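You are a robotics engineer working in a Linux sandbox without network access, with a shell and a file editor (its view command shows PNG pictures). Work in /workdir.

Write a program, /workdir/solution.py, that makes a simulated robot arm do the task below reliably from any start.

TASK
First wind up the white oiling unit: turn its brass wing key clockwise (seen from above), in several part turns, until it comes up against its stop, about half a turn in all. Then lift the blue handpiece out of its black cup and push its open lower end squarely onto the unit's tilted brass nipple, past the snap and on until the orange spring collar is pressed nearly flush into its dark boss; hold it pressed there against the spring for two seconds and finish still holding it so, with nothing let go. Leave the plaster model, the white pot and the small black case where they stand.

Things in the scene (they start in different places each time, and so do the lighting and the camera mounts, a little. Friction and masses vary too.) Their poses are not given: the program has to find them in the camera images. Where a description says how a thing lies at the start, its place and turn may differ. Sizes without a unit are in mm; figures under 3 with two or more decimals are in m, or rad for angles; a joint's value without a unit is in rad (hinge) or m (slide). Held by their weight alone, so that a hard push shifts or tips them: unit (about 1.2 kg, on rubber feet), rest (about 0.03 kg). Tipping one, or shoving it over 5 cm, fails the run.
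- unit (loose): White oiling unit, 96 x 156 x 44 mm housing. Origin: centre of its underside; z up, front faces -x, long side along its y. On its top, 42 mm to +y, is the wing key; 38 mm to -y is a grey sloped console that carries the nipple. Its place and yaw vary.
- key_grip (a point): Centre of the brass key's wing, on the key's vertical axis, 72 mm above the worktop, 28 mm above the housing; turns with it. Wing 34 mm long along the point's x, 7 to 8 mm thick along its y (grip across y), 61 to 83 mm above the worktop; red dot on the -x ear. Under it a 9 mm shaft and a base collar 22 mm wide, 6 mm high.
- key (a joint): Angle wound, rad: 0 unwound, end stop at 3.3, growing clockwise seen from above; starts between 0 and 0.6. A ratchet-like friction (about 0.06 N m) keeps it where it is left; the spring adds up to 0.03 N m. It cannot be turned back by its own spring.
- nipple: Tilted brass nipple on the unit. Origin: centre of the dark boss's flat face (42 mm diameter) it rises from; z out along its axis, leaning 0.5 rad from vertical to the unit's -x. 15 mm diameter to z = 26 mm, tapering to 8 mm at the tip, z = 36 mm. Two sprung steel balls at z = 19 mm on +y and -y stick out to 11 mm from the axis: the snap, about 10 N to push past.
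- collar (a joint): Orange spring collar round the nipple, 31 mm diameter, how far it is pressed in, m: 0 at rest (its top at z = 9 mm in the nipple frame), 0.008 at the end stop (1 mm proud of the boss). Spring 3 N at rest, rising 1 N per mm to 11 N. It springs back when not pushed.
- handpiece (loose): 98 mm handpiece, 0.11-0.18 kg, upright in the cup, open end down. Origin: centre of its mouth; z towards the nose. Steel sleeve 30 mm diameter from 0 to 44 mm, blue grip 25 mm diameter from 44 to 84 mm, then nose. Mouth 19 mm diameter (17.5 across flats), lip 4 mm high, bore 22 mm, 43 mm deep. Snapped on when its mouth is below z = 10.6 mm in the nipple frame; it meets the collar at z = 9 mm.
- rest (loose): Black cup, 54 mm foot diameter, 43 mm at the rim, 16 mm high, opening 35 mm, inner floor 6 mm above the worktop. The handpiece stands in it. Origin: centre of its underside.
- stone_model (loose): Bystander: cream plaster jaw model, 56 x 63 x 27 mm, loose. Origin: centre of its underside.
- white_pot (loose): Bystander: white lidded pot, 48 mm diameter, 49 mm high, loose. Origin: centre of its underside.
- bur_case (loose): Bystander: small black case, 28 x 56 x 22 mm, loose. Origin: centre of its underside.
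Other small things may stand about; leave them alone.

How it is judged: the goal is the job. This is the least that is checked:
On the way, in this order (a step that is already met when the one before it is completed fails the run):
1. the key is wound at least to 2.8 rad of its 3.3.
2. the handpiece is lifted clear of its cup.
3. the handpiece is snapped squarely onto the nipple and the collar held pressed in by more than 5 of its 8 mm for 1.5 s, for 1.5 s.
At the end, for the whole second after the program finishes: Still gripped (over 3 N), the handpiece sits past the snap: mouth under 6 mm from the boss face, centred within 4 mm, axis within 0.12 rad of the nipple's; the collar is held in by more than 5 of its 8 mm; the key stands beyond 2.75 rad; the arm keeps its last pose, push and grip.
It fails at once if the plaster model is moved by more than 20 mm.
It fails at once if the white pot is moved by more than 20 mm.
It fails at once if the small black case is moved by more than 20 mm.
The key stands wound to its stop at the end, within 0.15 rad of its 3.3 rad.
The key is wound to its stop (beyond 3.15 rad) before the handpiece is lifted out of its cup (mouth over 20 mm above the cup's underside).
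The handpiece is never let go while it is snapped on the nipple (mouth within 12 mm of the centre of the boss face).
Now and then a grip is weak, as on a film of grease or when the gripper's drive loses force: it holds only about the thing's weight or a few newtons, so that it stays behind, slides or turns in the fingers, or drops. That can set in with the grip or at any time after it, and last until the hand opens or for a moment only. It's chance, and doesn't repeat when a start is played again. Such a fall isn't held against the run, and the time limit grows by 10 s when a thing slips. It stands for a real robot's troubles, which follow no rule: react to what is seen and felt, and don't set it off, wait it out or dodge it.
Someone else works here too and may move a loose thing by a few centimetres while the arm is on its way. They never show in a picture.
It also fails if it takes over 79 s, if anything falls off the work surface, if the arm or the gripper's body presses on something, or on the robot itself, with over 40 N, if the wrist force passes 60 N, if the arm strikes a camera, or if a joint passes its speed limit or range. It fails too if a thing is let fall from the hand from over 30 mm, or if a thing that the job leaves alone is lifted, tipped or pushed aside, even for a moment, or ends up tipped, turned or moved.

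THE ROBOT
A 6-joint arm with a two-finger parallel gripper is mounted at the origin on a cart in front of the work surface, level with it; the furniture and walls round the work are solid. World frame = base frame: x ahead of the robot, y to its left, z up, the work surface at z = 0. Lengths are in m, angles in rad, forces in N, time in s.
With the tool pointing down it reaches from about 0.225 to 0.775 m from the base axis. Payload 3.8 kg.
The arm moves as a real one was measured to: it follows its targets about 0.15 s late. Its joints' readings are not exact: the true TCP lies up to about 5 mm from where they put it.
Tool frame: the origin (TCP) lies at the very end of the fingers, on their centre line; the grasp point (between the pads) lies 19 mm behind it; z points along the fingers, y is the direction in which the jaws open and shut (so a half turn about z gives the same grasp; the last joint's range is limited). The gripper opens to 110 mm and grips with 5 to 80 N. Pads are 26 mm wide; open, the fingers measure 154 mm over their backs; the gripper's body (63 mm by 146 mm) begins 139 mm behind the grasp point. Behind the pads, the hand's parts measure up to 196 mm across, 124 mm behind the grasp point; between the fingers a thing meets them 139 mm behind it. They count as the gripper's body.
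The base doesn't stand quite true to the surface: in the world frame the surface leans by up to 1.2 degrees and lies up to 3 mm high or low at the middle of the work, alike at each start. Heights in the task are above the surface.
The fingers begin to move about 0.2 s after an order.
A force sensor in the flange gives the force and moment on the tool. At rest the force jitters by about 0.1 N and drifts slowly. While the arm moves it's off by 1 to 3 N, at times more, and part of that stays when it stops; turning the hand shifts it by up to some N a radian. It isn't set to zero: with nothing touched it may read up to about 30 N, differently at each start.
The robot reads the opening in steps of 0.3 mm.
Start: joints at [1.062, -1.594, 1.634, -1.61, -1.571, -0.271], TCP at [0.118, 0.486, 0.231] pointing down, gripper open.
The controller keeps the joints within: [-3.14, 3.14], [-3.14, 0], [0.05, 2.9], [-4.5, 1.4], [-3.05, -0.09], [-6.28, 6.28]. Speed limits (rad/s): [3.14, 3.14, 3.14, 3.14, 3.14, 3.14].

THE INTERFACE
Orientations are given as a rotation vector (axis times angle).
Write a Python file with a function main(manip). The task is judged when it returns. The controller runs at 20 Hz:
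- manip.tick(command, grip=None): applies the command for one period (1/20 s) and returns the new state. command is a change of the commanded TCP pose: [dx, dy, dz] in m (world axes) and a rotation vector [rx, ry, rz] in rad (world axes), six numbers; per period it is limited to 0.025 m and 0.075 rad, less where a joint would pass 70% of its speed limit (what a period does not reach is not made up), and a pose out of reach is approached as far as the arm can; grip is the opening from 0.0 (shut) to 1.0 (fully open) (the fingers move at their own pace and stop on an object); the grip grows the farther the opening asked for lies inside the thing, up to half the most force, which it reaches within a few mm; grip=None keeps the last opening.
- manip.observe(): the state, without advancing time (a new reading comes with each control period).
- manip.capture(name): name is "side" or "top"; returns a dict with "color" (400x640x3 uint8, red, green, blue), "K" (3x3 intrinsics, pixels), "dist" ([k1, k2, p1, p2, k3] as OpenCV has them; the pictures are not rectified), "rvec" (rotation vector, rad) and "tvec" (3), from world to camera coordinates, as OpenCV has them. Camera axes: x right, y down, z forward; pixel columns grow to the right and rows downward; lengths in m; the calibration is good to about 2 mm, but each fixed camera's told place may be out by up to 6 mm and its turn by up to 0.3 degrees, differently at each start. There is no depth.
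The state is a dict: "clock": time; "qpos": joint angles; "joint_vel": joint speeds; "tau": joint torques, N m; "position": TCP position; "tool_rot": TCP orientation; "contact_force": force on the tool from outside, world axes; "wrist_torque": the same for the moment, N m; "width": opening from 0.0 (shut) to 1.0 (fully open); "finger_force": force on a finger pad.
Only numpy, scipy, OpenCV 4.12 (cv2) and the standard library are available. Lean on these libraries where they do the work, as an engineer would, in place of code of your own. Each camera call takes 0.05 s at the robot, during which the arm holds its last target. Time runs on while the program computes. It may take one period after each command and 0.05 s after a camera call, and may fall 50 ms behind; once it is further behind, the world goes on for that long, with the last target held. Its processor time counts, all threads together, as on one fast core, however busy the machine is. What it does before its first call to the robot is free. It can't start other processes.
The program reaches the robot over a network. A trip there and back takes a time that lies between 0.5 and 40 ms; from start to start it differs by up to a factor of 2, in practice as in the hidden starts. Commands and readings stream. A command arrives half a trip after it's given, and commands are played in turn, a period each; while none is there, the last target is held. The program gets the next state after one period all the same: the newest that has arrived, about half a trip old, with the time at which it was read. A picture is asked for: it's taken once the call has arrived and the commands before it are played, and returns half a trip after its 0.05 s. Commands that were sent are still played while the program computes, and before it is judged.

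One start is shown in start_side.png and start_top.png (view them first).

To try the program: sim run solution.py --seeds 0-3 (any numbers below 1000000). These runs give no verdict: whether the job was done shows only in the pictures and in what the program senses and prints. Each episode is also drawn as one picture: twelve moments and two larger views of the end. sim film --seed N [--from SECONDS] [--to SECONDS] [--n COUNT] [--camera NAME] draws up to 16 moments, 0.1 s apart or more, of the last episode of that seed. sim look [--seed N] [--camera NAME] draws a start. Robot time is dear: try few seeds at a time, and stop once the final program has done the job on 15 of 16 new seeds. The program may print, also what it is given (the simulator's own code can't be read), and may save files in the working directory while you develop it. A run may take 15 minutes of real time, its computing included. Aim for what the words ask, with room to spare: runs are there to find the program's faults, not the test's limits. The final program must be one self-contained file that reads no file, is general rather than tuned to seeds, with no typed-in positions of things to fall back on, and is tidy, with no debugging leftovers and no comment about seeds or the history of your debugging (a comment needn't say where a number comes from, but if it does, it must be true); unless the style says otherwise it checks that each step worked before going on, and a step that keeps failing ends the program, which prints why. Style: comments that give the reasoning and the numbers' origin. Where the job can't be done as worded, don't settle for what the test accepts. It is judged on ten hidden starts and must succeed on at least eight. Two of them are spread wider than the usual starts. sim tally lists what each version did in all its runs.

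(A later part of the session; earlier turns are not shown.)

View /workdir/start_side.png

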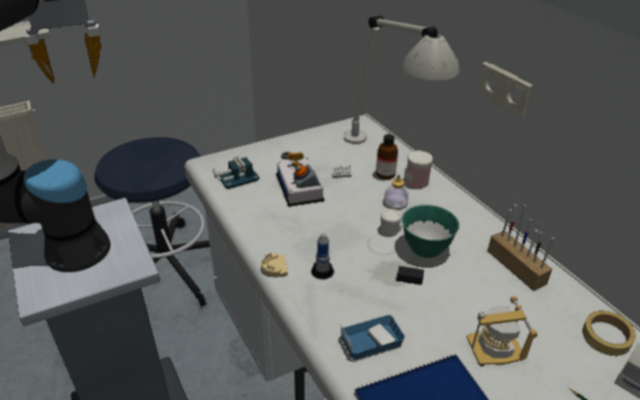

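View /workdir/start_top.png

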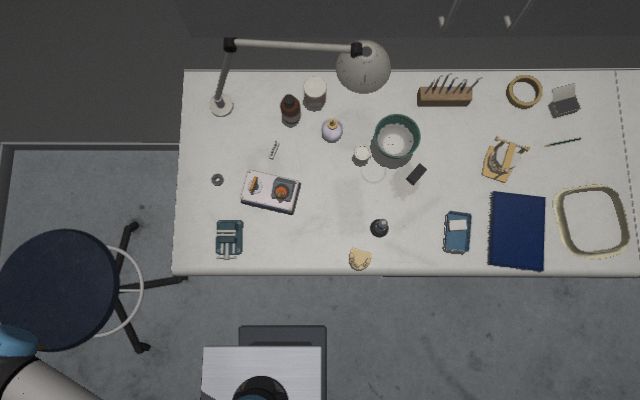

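```bash
cd /workdir && sed -n 1,620p solution.py
```

```bash
cd /workdir && sed -n 620,1200p solution.py
```

View /workdir/pics/film_52_102.png

```text
"""Wind the oiling unit's key, then press the handpiece onto the unit's nipple.

The cameras resolve about 2.7 mm per pixel and may be out by 10 mm; the nipple
forgives about 4 mm. So things are found by fitting drawn models to the pictures,
and winding the key, which tells by touch where its axis is, also serves to
correct the cameras. Every contact is made slowly and yields to sideways force.

Models are written in mm, everything else in m, rad, N and s.
"""
import cv2
import numpy as np
from scipy.spatial.transform import Rotation

cv2.setNumThreads(1)    # the processor time of all threads is charged to the run

MM = 1e-3
DT = 0.05

# The worktop's height and lean are alike at each start. This plane comes from
# fingertip touches at four places; the height is felt again in each run.
TOP_POINT = np.array([0.525, -0.09, 0.0025])
UP = np.array([-0.0205, -0.0037, 1.0]) / np.linalg.norm([0.0205, 0.0037, 1.0])
LEAN = Rotation.align_vectors([UP], [[0, 0, 1]])[0]
REACH = 0.8    # the arm's 0.775, and the cameras' error

# From the task's description.
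KEY_CENTRE = np.array([0, 42, 72]) * MM
KEY_STOP = 3.3
WING = 8 * MM
LID = 44 * MM
NIPPLE_LEAN = 0.5
NIPPLE_TIP = 36 * MM
CUP_FLOOR = 6 * MM
SLEEVE_WIDTH = 30 * MM
GRIP_WIDTH = 25 * MM
GRIP_CENTRE = 64 * MM
# Centre of the boss face in the unit's frame: y is given, x and z were fitted to pictures.
BOSS = np.array([-3.8, -38, 74.5]) * MM
# The fingertips hold the handpiece this far from its mouth. The pads then cover the
# blue grip and end just above the sleeve's shoulder (44 mm), which backs up the push.
HELD_AT = 44.5 * MM


class Failure(Exception):
    """A step that could not be done; the text says why."""


class Slip(Exception):
    """The handpiece is no longer held as it was taken; the text says how."""


def rot(axis, angle):
    return Rotation.from_euler(axis, angle)


def bearing(vector):
    return np.arctan2(vector[1], vector[0])


def height(point):
    return (point - TOP_POINT) @ UP


def on_top(xy, above=0.0):
    """The point `above` the worktop, along its normal, from the place xy on it."""
    drop = (np.asarray(xy[:2]) - TOP_POINT[:2]) @ UP[:2] / UP[2]
    return np.array([xy[0], xy[1], TOP_POINT[2] - drop]) + above * UP


def at_height(point, above):
    return point + (above - height(point)) * UP


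def in_reach(point):
    """The work lies ahead of the robot, beyond the arm's least reach."""
    return point[0] > 0.225 and np.hypot(*point[:2]) < REACH


def upright(turn):
    """The hand's turn nearest to `turn` that points straight down."""
    return Rotation.align_vectors([-UP], [turn.apply([0, 0, 1])])[0] * turn


def pointing_down(yaw):
    return LEAN * rot("z", yaw) * rot("x", np.pi)


# ---------------------------------------------------------------------------
# Models. A model is a list of convex parts (name, corners, is_wall), painted in
# order; a wall is left out when it faces away. Sizes that the task doesn't give
# were fitted to pictures.

def ring(diameter, z):
    a = np.linspace(0, 2 * np.pi, 14, endpoint=False)
    return np.c_[diameter / 2 * np.cos(a), diameter / 2 * np.sin(a), np.full(14, z)] * MM


def rect(x0, x1, y0, y1, z):
    return np.array([[x0, y0, z], [x1, y0, z], [x1, y1, z], [x0, y1, z]]) * MM


def solid(name, *outlines):
    return [(name, np.vstack(outlines), False)]


def walls(name, low, high):
    return [(f"{name} {i}", np.array([low[i - 1], low[i], high[i], high[i - 1]]), True)
            for i in range(4)]


def placed(parts, turn, origin):
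    matrix = turn.as_matrix().T
    return [(name, corners @ matrix + origin, wall) for name, corners, wall in parts]


def _housing():
    low, high = rect(-44.3, 44.3, -74, 74, 10.5), rect(-44.3, 44.3, -74, 74, 42)
    lid = rect(-41.5, 41.5, -71, 71, 44)
    stripe = np.array([[-44.3, 61, 14], [-44.3, -61, 14], [-44.3, -61, 32], [-44.3, 61, 32]]) * MM
    return (solid("plinth", rect(-47.3, 47.3, -77.7, 77.7, 0.3), rect(-47.3, 47.3, -77.7, 77.7, 10.5))
            + walls("wall", low, high) + walls("bevel", high, lid) + solid("lid", lid)
            + [("stripe", stripe, True)])


def _console():
    lean = rot("y", -NIPPLE_LEAN)
    slope = lean.apply(rect(-18.5, 24, -27.3, 27.3, -7)) + BOSS
    nipple = (solid("boss", ring(42, -7), ring(42, 0))
              + solid("collar side", ring(31, 0), ring(31, 9)) + solid("collar", ring(31, 9))
              + solid("nipple", ring(15, 9), ring(15, 26), ring(8, 36))
              + solid("ball", ring(8, 19) + [0, 7 * MM, 0]) + solid("ball", ring(8, 19) - [0, 7 * MM, 0]))
    return (walls("console", rect(-19.5, 40.5, -67.4, -8.6, 44), slope) + solid("console top", slope)
            + placed(nipple, lean, BOSS))


HOUSING, CONSOLE = _housing(), _console()
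KEY = (solid("dial", ring(41.5, 44.5)) + solid("boss key", ring(22, 44), ring(22, 50))
       + solid("wing shaft", ring(9, 50), ring(9, 62))
       + solid("wing", *(rect(-x, x, -3.75, 3.75, z) for x, z in ((17, 61), (21.7, 70), (21.7, 74), (17, 83))))
       + solid("wing top", rect(-17, 17, -3.75, 3.75, 83)))
CUP = solid("cup", ring(53.5, 0), ring(43, 16))
SHANK = (solid("sleeve", ring(30, 10), ring(30, 32)) + solid("band", ring(30, 32), ring(30, 37))
         + solid("sleeve shoulder", ring(30, 37), ring(30, 40), ring(25, 48))
         + solid("grip", ring(25, 48), ring(25, 83.5)) + solid("nose", ring(24, 83.5), ring(11, 98)))
FINGER = solid("finger", *(rect(-12.5, 12.5, 0, y, z) for y, z in ((3, -1), (35, -85), (35, -110))))

# Rough colours relative to the worktop's, by the first word of a part's name.
# They only have to pick a starting pose; the fit measures the true ones.
PALETTE = {
    "back": (1, 1, 1), "plinth": (.15, .15, .15), "wall": (.6, .6, .57), "bevel": (.9, .9, .87),
    "lid": (1.05, 1.05, 1), "stripe": (.12, .2, .35), "dial": (.75, .75, .75), "boss": (.22, .22, .24),
    "wing": (.65, .43, .1), "console": (.35, .36, .38), "collar": (.95, .35, .05),
    "nipple": (.55, .38, .12), "ball": (.5, .42, .35), "cup": (.08, .08, .08),
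    "sleeve": (.38, .38, .39), "band": (.2, .25, .35), "grip": (.07, .16, .33),
    "rim": (.3, .3, .31), "nose": (.55, .55, .55), "finger": (.45, .27, .03),
}
# Lit from the camera's side, the handpiece is about twice as bright.
BRIGHT_PALETTE = {**PALETTE, "sleeve": (.8, .8, .82), "band": (.4, .5, .7), "grip": (.12, .33, .66),
                  "nose": (.95, .95, .95)}


def unit_frame(pose):
    """A unit's pose is (x, y, yaw, key angle)."""
    return LEAN * rot("z", pose[2]), on_top(pose)


def unit_point(pose, local):
    turn, origin = unit_frame(pose)
    return origin + turn.apply(local)


def unit_with(local, point, yaw, key):
    """The unit's pose that puts its point `local` at `point`."""
    return np.r_[(point - (LEAN * rot("z", yaw)).apply(local))[:2], yaw, key]


def unit_model(pose):
    key = placed(KEY, rot("z", -pose[3]), KEY_CENTRE * [1, 1, 0])
    return placed(HOUSING + key + CONSOLE, *unit_frame(pose))


def room_for_fingers(pose, turn, tcp, opening):
    """The least gap between the unit at `pose` and fingers that come straight in to `tcp`."""
    back = np.arange(0, 111, 10)
    edges = np.array([(x, side * (opening / MM / 2 + y), -z) for z, thick in zip(back, np.minimum(3 + 0.38 * back, 35))
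                      for x in (-13, 0, 13) for y in (0, thick) for side in (-1, 1)]) * MM
    frame, origin = unit_frame(pose)
    points = frame.inv().apply(tcp + turn.apply(edges) - origin) / MM
    # Boxes round the housing, the console with its nipple, and the key: centre in plan, half sizes, top.
    boxes = [((0, 0), (48, 78), 44), ((10, -38), (31, 30), 85), ((-14, -38), (16, 16), 108), ((0, 42), (22, 22), 83)]
    return MM * min(np.c_[np.abs(points[:, :2] - centre) - half, points[:, 2] - top].max(1).min()
                    for centre, half, top in boxes)


def handpiece_model(turn, mouth, eye):
    """The handpiece, painted from its far end to the end that faces the camera."""
    parts = solid("rim", ring(27, 0), ring(30, 4)) + solid("sleeve", ring(30, 4), ring(30, 10)) + SHANK
    if turn.apply([0, 0, 1]) @ (eye - mouth) > 0:
        parts = parts + solid("nose tip", ring(11, 98))
    else:
        parts = parts[::-1] + solid("sleeve bore", ring(19, 0))
    return placed(parts, turn, mouth)


def cupped_model(xy):
    """The handpiece standing in its cup, whose rim hides the lowest 10 mm."""
    return (placed(CUP, LEAN, on_top(xy))
            + placed(SHANK + solid("nose tip", ring(11, 98)), LEAN, on_top(xy, CUP_FLOOR)))


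def loose_frame(pose):
    """Turn and mouth of a handpiece anywhere: pose = (blue grip's centre, heading, lean)."""
    turn = LEAN * rot("ZY", pose[3:5])
    return turn, pose[:3] - turn.apply([0, 0, GRIP_CENTRE])


def in_hand(hold):
    """Turn and mouth of the handpiece in the tool frame.

    Flat pads leave it three freedoms, hold = (across the pads, out of the fingers,
    pitch about the jaws' axis), counted at the point HELD_AT on its axis.
    """
    turn = rot("y", np.pi + hold[2])
    return turn, np.array([hold[0], 0, hold[1]]) - turn.apply([0, 0, HELD_AT])


def hand_model(turn, tcp, opening, eye, hold=None):
    """The two fingers, with the handpiece between them if `hold` is given."""
    sides = (np.pi, 0) if turn.apply([0, 1, 0]) @ (eye - tcp) > 0 else (0, np.pi)
    far, near = (placed(FINGER, side, tcp + side.apply([0, opening / 2, 0]))
                 for side in (turn * rot("z", half) for half in sides))
    if hold is None:
        return far + near
    piece_turn, mouth = in_hand(hold)
    return far + handpiece_model(turn * piece_turn, tcp + turn.apply(mouth), eye) + near


# ---------------------------------------------------------------------------
# Seeing.

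class Camera:
    """A fixed camera, its last picture, and the correction of its told place."""

    def __init__(self, manip, name, blur):
        self.manip, self.name = manip, name
        self.blur = blur    # of an edge in self.light, in pixels
        self.shift = np.zeros(3)

    def snap(self):
        shot = self.manip.capture(self.name)
        self.K, self.dist, self.rvec, self.tvec = (
            np.array(shot[k], float) for k in ("K", "dist", "rvec", "tvec"))
        self.matrix = cv2.Rodrigues(self.rvec)[0]
        # The worktop is the brightest large surface. Dividing by its colour takes
        # out the strength and the tint of the lighting.
        colour = shot["color"].astype(np.float32)
        white = np.percentile(colour[::4, ::4].reshape(-1, 3), 87, axis=0)
        self.colour = colour / white.astype(np.float32)
        # With the gamma undone, fitted sizes come out as the task gives them.
        self.light = cv2.GaussianBlur(cv2.pow(self.colour, 2.2), (0, 0), 0.6)
        return self

    @property
    def eye(self):
        return self.shift - self.matrix.T @ self.tvec

    def project(self, points):
        points = np.reshape(points, (-1, 3)) - self.shift
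        return cv2.projectPoints(points, self.rvec, self.tvec, self.K, self.dist)[0].reshape(-1, 2)

    def locate(self, pixel, above):
        """The point seen at `pixel` that lies `above` the worktop."""
        flat = cv2.undistortPoints(np.reshape(pixel, (1, 1, 2)), self.K, self.dist).ravel()
        ray = np.r_[flat, 1] @ self.matrix
        return self.eye + ray * (above - height(self.eye)) / (ray @ UP)

    def correct(self, seen, true):
        """Move the camera across its line of sight, so that it sees `seen` at `true`."""
        ray = (seen - self.eye) / np.linalg.norm(seen - self.eye)
        self.shift = self.shift + (true - seen) - ((true - seen) @ ray) * ray

    def spots(self, strength, least, count):
        """The pixels, within reach, of the `count` highest peaks of a map of the picture."""
        strength = cv2.GaussianBlur(np.clip(strength, 0, None), (0, 0), 3)
        rows, columns = np.nonzero((strength == cv2.dilate(strength, np.ones((9, 9)))) & (strength > least))
        spots = np.c_[columns, rows].astype(float)[np.argsort(-strength[rows, columns])]
        return [spot for spot in spots if in_reach(self.locate(spot, 50 * MM))][:count]

    # Colours are told by differences between channels, which a hazy lens alters least.

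    def orange(self):
        """How much each pixel is like the collar. Brass and the fingers are yellower."""
        r, g, b = cv2.split(self.colour)
        return np.minimum((r - g) - 0.9 * (g - b), g - b)

    def blue(self):
        """How blue (not teal) each pixel is, in patches no wider than the handpiece's grip."""
        r, g, b = cv2.split(cv2.GaussianBlur(self.colour, (0, 0), 1))
        blue = np.clip(np.minimum(b - r, 2 * (b - g)), 0, None)
        return cv2.morphologyEx(blue, cv2.MORPH_TOPHAT, np.ones((21, 21), np.uint8))


class Patch:
    """The piece of a camera's picture around a model, and drawings to compare with it."""

    def __init__(self, camera, focus, margin, detail):
        self.camera, self.detail = camera, detail
        pixels = camera.project(np.vstack([corners for _, corners, _ in focus]))
        size = np.array(camera.colour.shape[1::-1])
        self.low = np.clip(np.floor(pixels.min(0)) - margin, 0, size - 8).astype(int)
        high = np.clip(np.ceil(pixels.max(0)) + margin, self.low + 8, size).astype(int)
        self.window = np.s_[self.low[1]:high[1], self.low[0]:high[0]]
        self.w, self.h = high - self.low

    def draw(self, parts, names):
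        """Each sub-pixel's part, as its index in `names`; 0 is the background."""
        pixels = self.camera.project(np.vstack([corners for _, corners, _ in parts]))
        pixels = np.round(((pixels - self.low + 0.5) * self.detail - 0.5) * 16).astype(np.int32)
        labels = np.zeros((self.h * self.detail, self.w * self.detail), np.uint8)
        start = 0
        for name, corners, wall in parts:
            outline = pixels[start:start + len(corners)]
            start += len(corners)
            if not wall or cv2.contourArea(outline, True) < 0:
                cv2.fillConvexPoly(labels, cv2.convexHull(outline), names.index(name), cv2.LINE_8, 4)
        return labels

    def coverage(self, parts, names):
        """How much of each pixel each part covers, blurred as the camera blurs."""
        n = self.detail
        pixel = np.arange(self.h * n)[:, None] // n * self.w + np.arange(self.w * n) // n
        count = np.bincount((pixel * len(names) + self.draw(parts, names)).ravel(),
                            minlength=self.h * self.w * len(names))
        share = count.astype(np.float32).reshape(self.h, self.w, -1) / n ** 2
        return cv2.GaussianBlur(share, (5, 5), self.camera.blur).reshape(-1, len(names))


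def part_names(parts):
    return list(dict.fromkeys(["back"] + [name for name, _, _ in parts]))


def likeness(camera, parts, focus=None, shadows=False, alone=False):
    """In how many more pixels the picture agrees with the model's rough colours than with bare worktop.

    With `alone`, it must also beat any other plain surface, such as the floor or a notebook.
    With `shadows`, grey where white is drawn is taken for a shadow and proves nothing.
    """
    patch, names = Patch(camera, focus or parts, 1, 2), part_names(parts)
    seen = camera.colour[patch.window]
    # Each model has a part that is all but black in one channel: the rest there is haze.
    haze = np.clip(np.percentile(seen.min(2), 3) - 0.05, 0, 0.35)
    seen = (seen - haze) / (1 - haze)

    def agreement(drawn):
        error = seen - drawn
        grey = error.mean(2)
        hue = ((error - grey[..., None]) ** 2).sum(2)
        if shadows:
            grey = np.where(grey < 0, np.minimum(seen.mean(2) - np.minimum(drawn.mean(2), 0.3), 0), grey)
        # Brightness is left more freedom than hue, because the lighting changes it.
        return (1 / (1 + (grey / 0.2) ** 2 + hue / 0.1 ** 2)).sum()

    labels, scores = patch.draw(parts, names), []
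    for palette in (PALETTE, BRIGHT_PALETTE) if "grip" in names else (PALETTE,):
        colours = np.array([palette[name.split()[0]] for name in names], np.float32)
        scores.append(agreement(cv2.resize(colours[labels], (patch.w, patch.h), interpolation=cv2.INTER_AREA)))
    plain = [np.ones_like(seen)] + [np.ones_like(seen) * np.median(seen, axis=(0, 1))] * alone
    return max(scores) - max(map(agreement, plain))


class Match:
    """The difference between a picture and the drawing of a model with parameters."""

    def __init__(self, camera, model, focus):
        self.model, self.patch = model, Patch(camera, focus, 6, 4)
        picture = camera.light[self.patch.window]
        self.seen = picture.reshape(-1, 3)
        self.slope = (self.seen + 0.03) ** -0.545 / 2.2    # of the gamma curve: dark detail counts too
        self.encoded = np.clip(160 * picture ** (1 / 2.2), 0, 255).astype(np.uint8)
        self.trust = np.ones((len(self.seen), 1), np.float32)
        self.misfit = 1.0    # the share of the model's pixels that disagree
        self.colours = {}    # of the parts that show well, relative to the worktop's

    def linearise(self, values, moves):
        """Columns of the drawing's change with each move, and a last one of the difference.

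        The parts' colours are solved for, so the lighting needn't be known; the
        background is continued from around the model; and pixels that disagree,
        such as shadows, get little weight.
        """
        drawings = [self.model(v) for v in (values, *(values + moves), *(values - moves))]
        names = part_names(sum(drawings, []))
        cover, *moved = (self.patch.coverage(parts, names) for parts in drawings)
        inside = cover[:, 0] < 0.98
        back = cv2.inpaint(self.encoded, inside.reshape(self.patch.h, -1).astype(np.uint8), 2, cv2.INPAINT_TELEA)
        back = (back.reshape(-1, 3).astype(np.float32) / 160) ** 2.2
        share, rest = cover[:, 1:], self.seen - cover[:, :1] * back
        mean = share.T @ self.seen / (share.sum(0)[:, None] + 1e-3)
        colours = np.empty_like(mean)
        for c in range(3):
            # A slight pull to the mean colour settles parts that are all but hidden.
            weighted = share * (self.trust * self.slope[:, [c]] ** 2)
            colours[:, c] = np.linalg.solve(weighted.T @ share + 0.3 * np.eye(len(mean)),
                                            weighted.T @ rest[:, c] + 0.3 * mean[:, c])
        self.colours = {name: np.clip(colour, 0, None) ** (1 / 2.2)
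                        for name, colour, area in zip(names[1:], colours, share.sum(0)) if area > 20}
        error = rest - share @ colours
        self.trust = 1 / (1 + ((error * self.slope) ** 2).sum(1, keepdims=True) / 0.15 ** 2)
        self.misfit = 1 - self.trust[inside].mean() if inside.any() else 1.0
        changes = [(plus - minus) / 2 for plus, minus in zip(moved, moved[len(moves):])]
        columns = [change[:, 1:] @ colours + change[:, :1] * back for change in changes] + [error]
        return np.array([(column * self.slope * self.trust ** 0.5).ravel() for column in columns]).T


def fit(matches, guess, steps):
    """Refine parameters by reweighted Gauss-Newton rounds until drawings and pictures match.

    `steps` holds each parameter's scale, about a third of a pixel, or 0 to keep it.
    """
    values = np.array(guess, float)
    moves = np.diag(steps)[np.nonzero(steps)]
    for _ in range(12):
        system = np.vstack([match.linearise(values, moves) for match in matches])
        normal = system[:, :-1].T @ system
        step = np.linalg.solve(normal[:, :-1] + 0.002 * np.eye(len(moves)), normal[:, -1])
        # The colours absorb part of each error, so a plain step falls short.
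        values += np.clip(1.5 * step, -3, 3) @ moves
        if np.abs(step).max() < 0.08:
            break
    return values


def find_unit(camera, key=None, last=None, hand=()):
    """The unit's pose: its place from the orange collar, its yaw by trial, then a fit.

    A key angle that is given is kept. `hand` holds parts that may hide the unit.
    """
    collar = BOSS + rot("y", -NIPPLE_LEAN).apply([0, 0, 6 * MM])
    if last is None:
        yaws, guesses = np.arange(-np.pi, np.pi, 0.12), []
    else:
        yaws, guesses = last[2] + np.arange(-0.8, 0.81, 0.1), [last]
    for spot in camera.spots(camera.orange(), 0.01, 2):
        point = camera.locate(spot, collar[2])
        # The key starts between 0 and 0.6.
        guesses += [unit_with(collar, point, yaw, 0.3 if key is None else key) for yaw in yaws]
    if not guesses:
        raise Failure(f"the {camera.name} camera doesn't see the unit")

    def model(pose):
        return [*unit_model(pose), *hand]

    def score(pose):
        return likeness(camera, model(pose), shadows=True)
    guesses.sort(key=score, reverse=True)
    nudges = [np.array([dx * MM, dy * MM, turn, 0]) for dx in (0, -4, 4) for dy in (0, -4, 4)
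              for turn in (0, -0.06, 0.06)]
    results = []
    for _ in range(4):
        guess = max((guesses[0] + nudge for nudge in nudges), key=score)
        match = Match(camera, model, unit_model(guess))
        pose = fit([match], guess, [MM, MM, 0.02, 0.06 if key is None else 0])
        # The wing and the collar, as far as they show, must have their warm colours.
        warmth = min(max((r - b for name, (r, _, b) in match.colours.items() if name in faces), default=1)
                     for faces in (("wing", "wing top"), ("collar", "collar side")))
        if match.misfit < 0.5 and warmth > 0.15:
            results.append((match.misfit, pose))
        guesses = [other for other in guesses if abs(other[2] - guesses[0][2]) > 0.25]
        # Right poses had misfits of 0.1 to 0.35, wrong ones of 0.33 and more: if in doubt, go on.
        if not guesses or any(misfit < 0.25 for misfit, _ in results):
            break
    if not results:
        raise Failure(f"the unit's model doesn't match the {camera.name} picture")
    return min(results, key=lambda result: result[0])[1]


def find_cupped(side, near=None, hand=()):
    """Where the handpiece stands in its cup, or None if the side camera doesn't see it so."""
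    places = [at_height(side.locate(spot, CUP_FLOOR + GRIP_CENTRE), 0)[:2]
              for spot in side.spots(side.blue(), 0.025, 60)]
    places = [xy for xy in places if near is None or np.linalg.norm(xy - near) < 0.1]
    for guess in sorted(places, key=lambda xy: -likeness(side, cupped_model(xy), alone=True))[:3]:
        match = Match(side, lambda xy: [*cupped_model(xy), *hand], cupped_model(guess))
        xy = fit([match], guess, [MM, MM])
        grip, sleeve, cup = (match.colours.get(name, np.ones(3)) for name in ("grip", "sleeve", "cup"))
        # Blue over grey over black, as nothing else here is.
        if ((grip - sleeve) @ [-1, 0, 1] > 0.06 and np.ptp(sleeve) < 0.12 and np.ptp(cup) < 0.12
                and cup.mean() < min(0.45, sleeve.mean() - 0.05) and match.misfit < 0.3):
            return xy
    return None


def find_loose(top, side, blue_before):
    """The pose (see loose_frame) of a handpiece that stands, leans or lies anywhere, or None.

    Its grip is a patch of blue that isn't in `blue_before`, the cameras' first pictures.
    """
    above, aside = (camera.spots(camera.blue() - cv2.dilate(before, None), 0.025, 3)
                    for camera, before in zip((top, side), blue_before))

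    def model(camera, pose):
        return handpiece_model(*loose_frame(pose), camera.eye)

    def score(pose):
        turn, mouth = loose_frame(pose)
        if min(height(mouth), height(mouth + turn.apply([0, 0, 98 * MM]))) < -3 * MM:
            return -np.inf    # an end would be inside the worktop
        return sum(likeness(camera, model(camera, pose), alone=True) for camera in (top, side))

    def best(guesses, steps):
        fits = [fit([Match(camera, lambda pose, camera=camera: model(camera, pose), model(camera, guess))
                     for camera in (top, side)], guess, steps) for guess in sorted(guesses, key=score)[-3:]]
        return max(((score(pose), pose) for pose in fits), key=lambda result: result[0], default=(0, None))

    headings = np.arange(0, 2 * np.pi, np.pi / 10)
    flat_score, flat = best([np.r_[camera.locate(spot, 15 * MM), heading, np.pi / 2]
                             for camera, spots in ((top, above), (side, aside))
                             for spot in spots for heading in headings], [MM, MM, 0, 0.03, 0])
    # Otherwise it stands, or both cameras see it propped up at some height.
    guesses = [np.r_[side.locate(spot, GRIP_CENTRE), 0, 0] for spot in aside]
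    for spot in above:
        points = np.array([top.locate(spot, h) for h in np.arange(10, 170, 2) * MM])
        for other in aside:
            miss = np.linalg.norm(side.project(points) - other, axis=1)
            if miss.min() < 3 and height(points[miss.argmin()]) > 21 * MM:
                guesses += [np.r_[points[miss.argmin()], heading, lean]
                            for heading in headings for lean in (0.4, 0.8, 1.2, 1.6, 2.0)]
    raised_score, raised = best(guesses, [MM, MM, MM, 0.03, 0.03])
    # It covers some 350 pixels in each picture. Lying flat is by far the likeliest.
    if max(flat_score, raised_score) < 80:
        return None
    return flat if flat_score > 0.8 * raised_score else raised


def find_hold(side, arm, expected, scene):
    """How the handpiece sits in the fingers (see in_hand), by the sleeve that sticks out.

    Also returns in how many more pixels that agrees with the picture than `expected` does.
    """
    def model(hold):
        return [*scene, *hand_model(arm.turn, arm.tcp, arm.opening, side.eye, hold)]

    def focus(*holds):
        return [part for hold in holds for part in model(hold)[len(scene):] if part[0] != "finger"]
    # It slides out, or swings about the pads' middle, some 15 mm behind the tips.
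    guesses = [expected + [across + 15 * MM * np.sin(pitch), out, pitch] for across in np.array([0, -5, 5]) * MM
               for out in np.arange(0, 36, 7) * MM for pitch in (0, -0.25, 0.25, -0.5, 0.5)]
    region = focus(*guesses[1::4])

    def score(hold):
        # The hand's shadow is as grey as the sleeve, and often right behind it.
        return likeness(side, model(hold), region, shadows=True)
    guess = max(guesses, key=score)
    hold = fit([Match(side, model, focus(guess))], guess, [MM, MM, 0.03])
    return hold, score(hold) - score(expected)


# ---------------------------------------------------------------------------
# Moving and feeling.

class Arm:
    """Keeps the commanded pose and gives forces relative to the last tare."""

    OPENING = 110 * MM
    # The moment is read about a point this far behind the TCP (from touching the
    # worktop). Divided by this lever it gives sideways force five times more
    # quietly than the force reading does.
    LEVER = 0.341

    def __init__(self, manip):
        self.manip = manip
        self.state = manip.observe()
        self.error = np.zeros(3)    # reading minus true TCP, as far as it has been felt
        self.goal, self.goal_turn = self.tcp, self.turn
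        self.jaws = self.OPENING
        self.zero = np.zeros((2, 3))

    @property
    def tcp(self):
        return self.state["position"] - self.error

    @property
    def turn(self):
        return Rotation.from_rotvec(self.state["tool_rot"])

    @property
    def opening(self):
        return self.state["width"] * self.OPENING

    @property
    def squeeze(self):
        return self.state["finger_force"]

    @property
    def thickness(self):
        """Of the thing held: the soft pads were measured to give 1 mm of opening to 7 N."""
        return self.opening + self.squeeze / 7 * MM

    @property
    def clock(self):
        return self.state["clock"]

    def step(self, goal=None, turn=None):
        goal = self.goal if goal is None else np.array(goal)
        turn = self.goal_turn if turn is None else turn
        change = np.r_[goal - self.goal, (turn * self.goal_turn.inv()).as_rotvec()]
        self.state = self.manip.tick(change, float(np.clip(self.jaws / self.OPENING, 0, 1)))
        self.goal, self.goal_turn = goal, turn

    def wait(self, seconds):
        for _ in range(round(seconds / DT)):
            self.step()

    def set_jaws(self, opening, seconds=0.5):
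        self.jaws = opening
        self.wait(seconds)

    def _raw(self):
        return self.turn.inv().apply([self.state["contact_force"], self.state["wrist_torque"]])
```

```text

    def tare(self):
        """The sensor's offset turns with the hand, so it is kept in the tool frame."""
        readings = []
        for _ in range(4):
            self.step()
            readings.append(self._raw())
        self.zero = np.mean(readings, axis=0)

    def wrench(self):
        return self.turn.apply(self._raw() - self.zero)

    def force_at(self, point=(0, 0, 0)):
        """The force that acts at a point of the tool frame; across the lever it is got from the moment."""
        force, moment = self.wrench()
        lever = self.turn.apply(np.add(point, [0, 0, self.LEVER]))
        return (np.cross(moment, lever) + (force @ lever) * lever) / (lever @ lever)

    def give(self, axis, point=(0, 0, 0), slack=0.4):
        """One period's step that lets off the force across `axis`, beyond `slack` newtons.

        1 mm/s per newton stays stable with the arm's lag against the few N/mm of the fingers.
        """
        force = self.force_at(point)
        force -= (force @ axis) * axis
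        size = np.linalg.norm(force)
        return force / max(size, slack) * np.clip(size - slack, 0, 6) * MM * DT

    def move(self, goal, turn=None, speed=0.35, guarded=False):
        """Move smoothly to a pose. A guarded move stops at a contact, and returns False."""
        squeeze = self.squeeze
        start, start_turn = self.goal, self.goal_turn
        turn = start_turn if turn is None else turn
        sweep, bow = 0.0, np.zeros(3)
        if np.linalg.norm((goal - start)[:2]) > 0.15:
            # A long way goes round the base, because a straight one may pass too near it.
            # It bows up, and in from the lamp that overhangs the back of the work area.
            sweep = bearing(goal) - bearing(start)
            radius = (np.hypot(*start[:2]) + np.hypot(*goal[:2])) / 2
            bow = 20 * MM * UP - np.clip(radius - 0.5, 0, 0.05) * np.r_[start[:2], 0] / np.hypot(*start[:2])
        shift = rot("z", -sweep).apply(goal) - start
        swing = (rot("z", -sweep) * turn * start_turn.inv()).as_rotvec()
        distance = np.hypot(np.linalg.norm(shift), sweep * np.hypot(*(start + shift / 2)[:2])) + np.linalg.norm(bow)
        rotation = max(np.linalg.norm(swing), np.linalg.norm(swing + [0, 0, sweep]))
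        # This ramp peaks at 1.5 times its mean speed; the root bounds the
        # acceleration to 1.5 m/s2, and 1.35 rad/s is within a period's limit.
        seconds = max(1.5 * distance / speed, 1.5 * rotation / 1.35, 2 * distance ** 0.5, 0.15)
        for u in np.linspace(0, 1, int(np.ceil(seconds / DT)) + 1)[1:]:
            s = u * u * (3 - 2 * u)
            self.step(rot("z", s * sweep).apply(start + s * shift + 4 * s * (1 - s) * bow),
                      rot("z", s * sweep) * Rotation.from_rotvec(s * swing) * start_turn)
            # The force reading is some newtons off in motion; the pads' own is not.
            if guarded and (np.linalg.norm(self.wrench()[0]) > 7 or (squeeze == 0 and self.squeeze > 1)):
                self.step(self.tcp)
                return False
        return True

    def travel(self, goal, turn=None, speed=0.35):
        """Move through free space and come to rest there."""
        turn = self.goal_turn if turn is None else turn
        far = np.linalg.norm(goal - self.goal) > 0.1 or (turn * self.goal_turn.inv()).magnitude() > 0.3
        for _ in range(3):
            self.move(goal, turn, speed)
            for _ in range(2):
                self.wait(0.3)
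                if np.linalg.norm(self.tcp - goal) < 1.5 * MM and (self.turn * turn.inv()).magnitude() < 0.01:
                    return
            if not far:
                self.step(self.tcp, self.turn)
                raise Failure(f"something is in the way at {np.round(goal, 3)}")
            # On a long move the controller drops what a joint can't follow: take up its real pose.
            self.goal, self.goal_turn = self.tcp, self.turn
        raise Failure(f"the arm can't reach {np.round(goal, 3)}")

    def rise(self, above):
        if height(self.goal) < above:
            self.move(at_height(self.goal, above))

    def feel(self, direction, distance, speed, force):
        """Creep along `direction` until something pushes back; the TCP at first touch, or None."""
        # Five more periods let the lagging arm finish the way.
        steps = int(np.ceil(distance / speed / DT))
        for i in range(steps + 5):
            self.step(self.goal + direction * speed * DT * (i < steps))
            push = -self.wrench()[0] @ direction
            if push > force:
                # Arm and contact together give about 1 mm to 11 N.
                touch = self.tcp - direction * push / 11 * MM
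                self.step(touch)
                return touch
        return None

    def choose(self, turns, goal, then_clockwise=0.0, within=5.0):
        """Of equivalent hand turns the nearest that keeps the last joint `within` of zero."""
        sweep = bearing(goal) - bearing(self.goal)

        def cost(turn):
            swing = (rot("z", -sweep) * turn * self.goal_turn.inv()).as_rotvec()
            last_joint = self.state["qpos"][5] - swing[2] + then_clockwise
            return (np.linalg.norm(swing) + np.linalg.norm(swing + [0, 0, sweep])
                    + 20 * max(0, abs(last_joint) - within))
        return min(turns, key=cost)


# ---------------------------------------------------------------------------
# The job.

class Job:
    CLEAR = 135 * MM    # above all that stands in the work area (nipple 107 mm, handpiece 104 mm)
    WIDE = 45 * MM      # leaves 10 mm on each side of the blue grip
    NARROW = 12 * MM    # room in the jaws for a fallen handpiece, which may have things close by
    FIRM = 20           # half of the finger force that a sound grip on the handpiece shows
    SEATED = 13         # a push that the collar's spring (11 N) can't account for

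    def __init__(self, manip):
        self.arm = Arm(manip)
        self.top, self.side = Camera(manip, "top", 0.65), Camera(manip, "side", 1.1)
        self.unit = None    # (x, y, yaw, key angle)
        self.cup = None     # (x, y)
        self.in_cup = True  # as far as is known, the handpiece's place is its cup
        self.hold = None    # how the handpiece sits in the fingers, see in_hand()
        self.home = None    # its turn and mouth where it was last picked up
        self.slanting = False    # it was gripped across its axis, not along it
        self.blue_before = self.worktop_before = None    # from the first pictures
        # A little nearer to the work than the start, the arm still hides none of it.
        self.aside = rot("z", -0.6).apply(self.arm.goal)

    def say(self, text):
        print(f"{self.arm.clock:5.1f} s  {text}")

    def hand(self, hold=None):
        return hand_model(self.arm.turn, self.arm.tcp, self.arm.opening, self.side.eye, hold)

    def survey(self):
        """Look with both cameras while the arm is out of the way, and make them agree."""
        self.arm.jaws = 44 * MM
        above = find_unit(self.top.snap())
        aside = find_unit(self.side.snap(), above[3], above)
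        # The side camera's slanting view magnifies its error, so it counts less.
        self.unit = 0.65 * above + 0.35 * aside
        for camera, seen in ((self.top, above), (self.side, aside)):
            camera.correct(unit_point(seen, KEY_CENTRE), unit_point(self.unit, KEY_CENTRE))
        self.blue_before, self.worktop_before = (self.top.blue(), self.side.blue()), self.top.colour
        self.cup = find_cupped(self.side)
        if self.cup is None:
            raise Failure("the handpiece isn't seen in its cup")
        self.say(f"unit at {self.unit.round(3)}, handpiece at {self.cup.round(3)}")

    def look_at_unit(self):
        """The unit's pose from the side; from above, the arm hides the work."""
        try:
            return find_unit(self.side.snap(), self.unit[3], self.unit, self.hand(self.hold))
        except Failure as failure:
            self.say(f"{failure}; going on by touch from its last known pose")
            return self.unit

    def unit_moved(self):
        """Look again, and follow the unit if someone has moved it."""
        seen = self.look_at_unit()
        if np.linalg.norm(seen[:2] - self.unit[:2]) < 3 * MM and abs(seen[2] - self.unit[2]) < 0.04:
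            return False
        self.unit = seen
        self.say(f"the unit has moved to {seen.round(3)}")
        return True

    # --- the key

    def wing_turns(self):
        return [pointing_down(self.unit[2] - self.unit[3] + half) for half in (0, np.pi)]

    def straddle_key(self):
        """Bring the open fingers down on both sides of the wing, and feel the lid's height."""
        arm = self.arm
        for _ in range(5):
            key = unit_point(self.unit, KEY_CENTRE)
            arm.travel(at_height(key, 120 * MM), arm.choose(self.wing_turns(), key, KEY_STOP), speed=0.45)
            if self.unit_moved():
                continue
            arm.tare()
            if arm.move(at_height(key, LID + 7 * MM), speed=0.07, guarded=True):
                arm.wait(0.1)
                arm.tare()
                touch = arm.feel(-UP, 14 * MM, 0.008, 2.5)
                if touch is not None:
                    error = (height(touch) - LID) * UP
                    # The pads stop short of the shaft (to 61 mm), which is thicker than the wing.
                    arm.travel(at_height(key, 64 * MM) + error)
                    if not self.unit_moved():
                        arm.error, arm.goal = arm.error + error, arm.goal - error
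                        return
            arm.rise(120 * MM)
        raise Failure("the fingers don't get down beside the key")

    def grip_wing(self, doubt):
        """Close on the wing, which may be up to `doubt` off centre, without pushing the unit."""
        arm = self.arm
        across = arm.goal_turn.apply([0, 1, 0])
        arm.set_jaws(WING + 2 * doubt, 0.25)
        arm.tare()
        for _ in range(int(2 * doubt / (0.7 * MM)) + 6):
            arm.jaws = max(arm.jaws - 0.7 * MM, WING - 0.5 * MM)
            arm.step()
            push = arm.force_at() @ across
            if abs(push) > 0.8:
                # One pad has touched; the opening left tells how far off centre the wing is.
                arm.move(arm.goal + np.sign(push) * max(arm.opening - WING, 0) / 2 * across)
                break
        arm.set_jaws(WING - 3 * MM, 0.3)
        self.relax()

    def relax(self):
        """Let the gripped key pull the hand to where no sideways force is left."""
        for i in range(20):
            step = self.arm.give(UP)
            self.arm.step(self.arm.goal + step)
            if i >= 3 and np.linalg.norm(step) < 0.02 * MM:
                break

    def turn_key(self, until, pace):
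        """Turn the gripped key clockwise; tells whether it 'turned', 'stopped' or 'slipped'."""
        arm = self.arm
        start, first, closed = arm.turn, self.unit[3], arm.thickness
        ordered, speed, outcome, late, drag = first, 0.0, "turned", 0, []
        while late < 5:
            # The last 0.15 rad before the expected stop are crept, to meet it softly.
            speed = min(speed + 0.15, pace, max(0.2, 3 * (KEY_STOP - 0.15 - ordered)),
                        4 * (until - ordered) + 0.1)
            advance = max(0.0, min(speed * DT, until - ordered))
            ordered += advance
            late += advance == 0
            arm.step(arm.goal + arm.give(UP), Rotation.from_rotvec(-advance * UP) * arm.goal_turn)
            turned = -(arm.turn * start.inv()).as_rotvec() @ UP
            # The stop shows as a jump above the drag of friction and spring (about
            # 0.09 N m) and above the sensor's error, which drifts as the hand turns.
            drag.append(arm.wrench()[1] @ UP)
            jump = drag[-1] - (np.median(drag[-11:]) if len(drag) > 8 else 0.15)
            if jump > (0.1 if first + turned > KEY_STOP - 0.12 else 0.2):
                outcome = "stopped"
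                break
            if arm.thickness > closed + 2 * MM:    # the wing is prising a weak grip open
                outcome = "slipped"
                break
        if outcome != "turned":
            arm.step(turn=arm.turn)
        # A wing lagging by an angle opens the 26 mm pads by 26 mm times that angle.
        self.unit[3] = first + turned - max(0.0, arm.thickness - closed) / (26 * MM)
        return outcome

    def wind_key(self):
        """Wind in part turns, and find the key's axis from where each grip centres the hand."""
        arm = self.arm
        self.straddle_key()
        # A relaxed grip has the axis midway between the pads. Grips at different
        # headings, in a Kalman filter, fix it in both directions.
        axis, spread = arm.goal[:2].copy(), np.eye(2) * (5 * MM) ** 2

        def note_grip(turned=False):
            nonlocal axis, spread
            across = arm.turn.apply([0, 1, 0])[:2]
            spread = spread + np.eye(2) * (0.2 * MM) ** 2
            gain = spread @ across / (across @ spread @ across + (0.4 * MM) ** 2)
            surprise = across @ (arm.tcp[:2] - axis)
            axis = axis + gain * surprise
            # The farther off the hand was, the more it may have nudged the unit.
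            spread = spread - np.outer(gain, across @ spread) + np.eye(2) * (0.2 * surprise) ** 2 * turned

        for stroke in range(7):
            across = arm.goal_turn.apply([0, 1, 0])[:2]
            self.grip_wing(2.2 * np.sqrt(across @ spread @ across) + 1.5 * MM)
            if not WING - 2 * MM < arm.thickness < WING + 4 * MM:
                self.say("the wing isn't flat between the pads; looking again")
                arm.set_jaws(44 * MM)
                arm.rise(120 * MM)
                self.straddle_key()
                axis, spread = arm.goal[:2].copy(), np.eye(2) * (5 * MM) ** 2
                continue
            note_grip()
            # Until the hand is centred along the wing too, it has to follow the key round: go slowly.
            span, pace = (0.6, 0.45) if np.trace(spread) > (3 * MM) ** 2 else (1.25, 0.9)
            until = self.unit[3] + span
            outcome = self.turn_key(until if until < KEY_STOP - 0.3 else KEY_STOP + 0.25, pace)
            self.say(f"part turn {stroke + 1}: {outcome} at {self.unit[3]:.2f} rad")
            if outcome != "slipped":
                self.relax()
                note_grip(turned=True)
            arm.set_jaws(WING + 12 * MM, 0.35)
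            if outcome == "stopped" and self.unit[3] > KEY_STOP - 0.12:
                break
            arm.move(at_height(np.r_[axis, arm.goal[2]], 64 * MM), arm.choose(self.wing_turns(), arm.goal))
        else:
            raise Failure("the key doesn't come up against its stop")

        # The felt axis is free of camera error: correct the cameras by it.
        felt = at_height(np.r_[axis, arm.goal[2]], KEY_CENTRE[2])
        arm.jaws = 50 * MM
        arm.travel(at_height(arm.goal, self.CLEAR))
        seen = self.look_at_unit()
        self.cup = self.cup + (felt - unit_point(seen, KEY_CENTRE))[:2]
        for camera in (self.top, self.side):
            camera.correct(unit_point(seen, KEY_CENTRE), felt)
        self.unit = unit_with(KEY_CENTRE, felt, (seen[2] + self.unit[2]) / 2, self.unit[3])

    # --- picking up the handpiece

    def upright_turns(self, place):
        """Jaws along the side camera's line of sight: they centre where it is least sure."""
        sight = place - self.side.eye
        return [pointing_down(bearing(sight) + half) for half in (-np.pi / 2, np.pi / 2)]

    def grip_handpiece(self, tcp, axis, mouth, width=GRIP_WIDTH):
        """Grip the handpiece at `tcp`, where it is `width` thick. Lengthwise, start 3 mm short of there."""
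        arm = self.arm
        forward = arm.goal_turn.apply([0, 0, 1])
        lengthwise = forward @ axis < -0.99
        # Close slowly, so that the handpiece is eased to the middle, not knocked over.
        for opening in np.arange(arm.jaws, width + 1.5 * MM, -1.5 * MM):
            arm.set_jaws(opening, DT)
        arm.set_jaws(width + 1.5 * MM, 0.15)
        if lengthwise:
            # The nearly shut fingertips find the shoulder, and so the exact depth.
            arm.tare()
            touch = arm.feel(forward, 7 * MM, 0.006, 1.5)
            if touch is None:
                return False
            arm.step(touch - forward * 0.5 * MM)
            mouth, tcp = mouth + arm.goal - tcp, arm.goal
        for _ in range(3):
            # 8 mm inside the handpiece gives the full 40 N.
            arm.set_jaws(width - 8 * MM, 0.55)
            if abs(arm.thickness - width) > 4 * MM:
                return False
            if arm.squeeze > self.FIRM:
                break
            self.say("the grip is weak; gripping afresh")
            arm.set_jaws(width + 10 * MM)
        else:
            return False
        along, held = arm.goal_turn.inv().apply([axis, mouth + axis * HELD_AT - tcp])
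        self.hold = np.array([held[0], held[2], np.arctan2(-along[0], -along[2])])
        self.slanting = not lengthwise
        self.home = arm.goal_turn * in_hand(self.hold)[0], mouth
        return True

    def let_go(self):
        """Open the fingers and back away from whatever is between them."""
        arm = self.arm
        arm.set_jaws(self.WIDE if self.in_cup else SLEEVE_WIDTH + self.NARROW - 4 * MM)
        self.hold = None
        if height(arm.goal) < self.CLEAR:
            arm.move(arm.goal - arm.goal_turn.apply([0, 0, 70 * MM]), speed=0.2)
            arm.rise(self.CLEAR)

    def take_from_cup(self):
        """Stop above the handpiece, following it if it's moved, and grip it along its length."""
        arm = self.arm
        for _ in range(4):
            hover = on_top(self.cup, 122 * MM)
            arm.travel(hover, arm.choose(self.upright_turns(hover), hover))
            seen = find_cupped(self.side.snap(), self.cup, self.hand())
            if seen is None:
                self.in_cup = False
                return False
            shift, self.cup = np.linalg.norm(seen - self.cup), seen
            if shift < 5 * MM:
                mouth = on_top(self.cup, CUP_FLOOR)
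                arm.tare()
                return (arm.move(mouth + (HELD_AT + 3 * MM) * UP, speed=0.1, guarded=True)
                        and self.grip_handpiece(mouth + HELD_AT * UP, UP, mouth))
            self.say(f"the handpiece has moved to {seen.round(3)}")
        raise Failure("the handpiece doesn't stay in one place")

    def take_loose(self):
        """Find a fallen handpiece with both cameras, and grip it as it lies."""
        arm = self.arm
        arm.move(at_height(arm.goal, max(height(arm.goal), self.CLEAR + 30 * MM)), upright(arm.goal_turn))
        # Turning with the base keeps the last joint where it is.
        arm.travel(self.aside, rot("z", bearing(self.aside) - bearing(arm.goal)) * arm.goal_turn, speed=0.45)
        cup = find_cupped(self.side.snap(), self.cup)
        if cup is not None:
            self.cup, self.in_cup, arm.jaws = cup, True, self.WIDE
            return self.take_from_cup()
        pose = find_loose(self.top.snap(), self.side, self.blue_before)
        if pose is None:
            raise Failure("the handpiece isn't seen anywhere within reach")
        self.unit_moved()
        axis = loose_frame(pose)[0].apply([0, 0, 1])
        if axis @ UP > np.cos(0.12):    # it can only stand upright, not nearly so
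            axis = UP
        self.say(f"the handpiece is at {pose[:3].round(3)}, its nose towards {axis.round(2)}")
        mouth = pose[:3] - GRIP_CENTRE * axis
        for turn, tcp, width in self.plan_grips(axis, mouth)[:3]:
            back = -turn.apply([0, 0, 1])
            above = tcp + back * max((self.CLEAR - 20 * MM - height(tcp)) / (back @ UP), 60 * MM)
            arm.jaws = width + self.NARROW
            # A half turn of the hand may be needed on the way to the nipple.
            arm.travel(above, arm.choose([turn, turn * rot("z", np.pi)], above, within=2.8), speed=0.45)
            arm.tare()
            if arm.move(tcp + 3 * MM * back * (back @ axis > 0.99), speed=0.06, guarded=True):
                return self.grip_handpiece(tcp, axis, mouth, width)
            self.say("a finger has touched something; backing out")
            arm.move(above, speed=0.25)
        return False

    def plan_grips(self, axis, mouth):
        """Grips (hand's turn, TCP, thickness there) on a handpiece out of its cup, the best first."""
        lean = np.arccos(min(axis @ UP, 1))

        def leaning(angle):
            return LEAN * rot("ZY", [bearing(axis), angle + np.pi])
        if lean < 0.6:
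            return [(leaning(lean) if lean > 0.1 else self.upright_turns(mouth)[0], mouth + axis * HELD_AT, GRIP_WIDTH)]
        # It is gripped across, from nearly above, which keeps the fingers over its own outline.
        # The tips go 8 mm past its axis: 3 mm is left under their corners. The blue grip
        # comes first; the sleeve serves if something is in the way there.
        plans = [(turn, mouth + axis * along + turn.apply([0, 0, 8 * MM]), width)
                 for turn in (leaning(max(0.3, lean - 1.3)), leaning(max(0.0, lean - 1.6)))
                 for along, width in ((60 * MM, GRIP_WIDTH), (28 * MM, SLEEVE_WIDTH))]

        def room(plan):
            return room_for_fingers(self.unit, plan[0], plan[1], plan[2] + self.NARROW)

        def clutter(plan):
            """Whether the first picture from above showed anything but worktop under the fingers."""
            turn, tcp, width = plan
            under = [(x, side * (width + self.NARROW + y) / 2, -10 * MM)
                     for x in (-12 * MM, 0, 12 * MM) for y in (0, 20 * MM) for side in (-1, 1)]
            columns, rows = np.clip(self.top.project(tcp + turn.apply(under)), 0, [639, 399]).round().astype(int).T
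            return int(np.sum(self.worktop_before[rows, columns].min(1) < 0.7))
        plans = [plan for plan in plans if room(plan) > -3 * MM]
        if not plans:
            raise Failure("the handpiece lies too close along the unit for the fingers to get round it")
        return sorted(plans, key=lambda plan: (room(plan) < 3 * MM, clutter(plan)))

    def pick_up(self):
        self.arm.jaws = self.WIDE
        for _ in range(4):
            take = self.take_from_cup if self.in_cup else self.take_loose
            if take():
                return
            self.say("the handpiece isn't gripped; trying again")
            self.let_go()
        raise Failure("the handpiece can't be gripped")

    # --- holding on to it

    def hand_for(self, turn, mouth):
        """The TCP and hand turn that give the held handpiece this turn and mouth."""
        piece_turn, offset = in_hand(self.hold)
        hand_turn = turn * piece_turn.inv()
        return mouth - hand_turn.apply(offset), hand_turn

    def carry(self, tcp, turn):
        """Take the handpiece to a pose above the work."""
        arm = self.arm
        if self.slanting and (turn * arm.goal_turn.inv()).magnitude() > 0.5:
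            # Turned in one go, a far-leaning hand would swing the wrist out into the lamp.
            arm.move(arm.goal, upright(arm.goal_turn))
            arm.move(tcp, upright(turn), speed=0.3)
        arm.travel(tcp, turn, speed=0.3)

    def mouth(self):
        return self.arm.tcp + self.arm.turn.apply(in_hand(self.hold)[1])

    def empty_handed(self):
        return self.arm.squeeze < 0.1 or self.arm.thickness < GRIP_WIDTH - 7 * MM

    def check_grip(self):
        if self.empty_handed():
            raise Slip("the handpiece has left the fingers")
        if self.arm.squeeze < self.FIRM:
            raise Slip("the grip has gone weak")

    def look_at_hold(self):
        """Take up the hold that is seen, if it clearly differs from the known one; True if so."""
        near_cup = np.linalg.norm(self.arm.tcp[:2] - self.cup) < 0.08
        scene = placed(CUP, LEAN, on_top(self.cup)) if near_cup else unit_model(self.unit)
        seen, gain = find_hold(self.side.snap(), self.arm, self.hold, scene)
        turn, mouth = in_hand(self.hold)
        across, _, along = turn.inv().apply(in_hand(seen)[1] - mouth)
        # A sound hold is mostly seen to within 3.5 mm across and 8 mm along; where it seems
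        # farther off, it fits no better. Sliding out bares so little that it needn't fit better.
        # A slanting hold is only roughly known, so any better fit is taken.
        far_off = self.slanting or abs(across) > 5 * MM or abs(along) > 10 * MM
        shifted = (gain > 8 and far_off) or (gain > -15 and along < -12 * MM)
        if shifted:
            self.hold = seen
        return shifted

    def check_hold(self):
        """Raise Slip if the handpiece is felt or seen to be held otherwise than it was taken."""
        self.check_grip()
        if self.look_at_hold() and not self.slanting:
            raise Slip("the handpiece has shifted in the fingers")

    def put_back(self):
        """After a slip, set the handpiece down where it came from, so it can be gripped afresh."""
        arm = self.arm
        turn, home = self.home
        if not self.empty_handed() and np.linalg.norm((self.mouth() - home)[:2]) > 0.04:
            self.carry(*self.hand_for(turn, at_height(home, max(self.CLEAR, height(home) + 30 * MM))))
            if not self.empty_handed():
                arm.travel(self.hand_for(turn, home + 30 * MM * UP)[0])
        if self.empty_handed():
            # It may have stayed in the cup, or dropped back; if lost on the way it is elsewhere.
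            self.in_cup = self.in_cup and np.linalg.norm(arm.tcp[:2] - self.cup) < 0.04
        else:
            self.look_at_hold()
            start = np.clip((self.mouth() - home) @ UP, 2 * MM, 17 * MM)
            for aside in np.array([(0, 0, 0), (3, 0, 0), (-3, 0, 0), (0, 3, 0), (0, -3, 0)]) * MM:
                arm.travel(*self.hand_for(turn, home + turn.apply(aside) + start * UP), speed=0.1)
                if self.empty_handed():
                    break
                arm.tare()
                # A weak grip lets it slide without a push being felt, so the way is bounded.
                arm.feel(-UP, start + 6 * MM, 0.012, 2)
                if (self.mouth() - home) @ UP < 7 * MM or not self.in_cup:    # the cup's rim is 10 mm up
                    break
                arm.move(arm.goal + 5 * MM * UP)
        self.let_go()

    # --- pressing it on

    def nipple(self):
        """The nipple's frame."""
        return unit_frame(self.unit)[0] * rot("y", -NIPPLE_LEAN), unit_point(self.unit, BOSS)

    def over_nipple(self, place):
        """The hand's pose that has the handpiece square to the nipple, its mouth at `place` there."""
        frame, boss = self.nipple()
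        mouth = boss + frame.apply(place)
        if self.slanting:
            # The hand stands out from the nipple's axis. Upwards it would lean towards the lamp,
            # so it is swung 0.9 rad about the axis, to pass high over the key.
            return self.hand_for(frame * rot("z", 0.9 + np.pi * (self.hold[2] > 0)), mouth)
        # The jaws close along the unit's y, so the side camera sees any turning in the fingers.
        poses = [self.hand_for(frame * rot("z", half), mouth) for half in (0, np.pi)]
        turn = self.arm.choose([pose[1] for pose in poses], boss)
        return next(pose for pose in poses if pose[1] is turn)

    def lift(self):
        arm = self.arm
        axis = self.home[0].apply([0, 0, 1])
        arm.travel(arm.goal + 30 * MM * (axis if axis @ UP > 0.8 else UP), speed=0.1)
        if self.slanting:    # while it lies level, it may point at the camera: look later
            self.check_grip()
        else:
            self.check_hold()
        self.say("the handpiece is lifted")
        arm.rise(self.CLEAR + HELD_AT)

    def line_up(self):
        """Stop above the nipple's tip, following the unit if it's moved, and check the hold."""
        for _ in range(4):
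            self.check_grip()
            self.carry(*self.over_nipple([0, 0, NIPPLE_TIP + 28 * MM]))
            self.check_grip()
            if not self.unit_moved():
                return self.check_hold()
        raise Failure("the unit doesn't stay in one place")

    def press_step(self, speed):
        """Advance along the nipple for one period, giving way sideways; returns the push felt."""
        arm, axis = self.arm, self.nipple()[0].apply([0, 0, 1])
        mouth = in_hand(self.hold)[1]
        # With a slanting hold, the noisier force reading enters the sideways force.
        slack = 0.4 + 0.8 * abs(np.sin(self.hold[2]))
        arm.step(arm.goal + arm.give(axis, mouth, slack) - axis * speed * DT)
        return arm.force_at(mouth) @ axis

    def depth(self):
        """The mouth's z in the nipple's frame."""
        frame, boss = self.nipple()
        return frame.inv().apply(self.mouth() - boss)[2]

    def push_on(self):
        """Push from just above the tip; True when the snap, the spring and its stop were all felt."""
        self.arm.tare()
        push, peak, snapped, spring_from = 0.0, 0.0, False, self.depth()
        while True:
            depth = self.depth()
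            if push < 2.5:    # the collar's spring starts at 3 N
```

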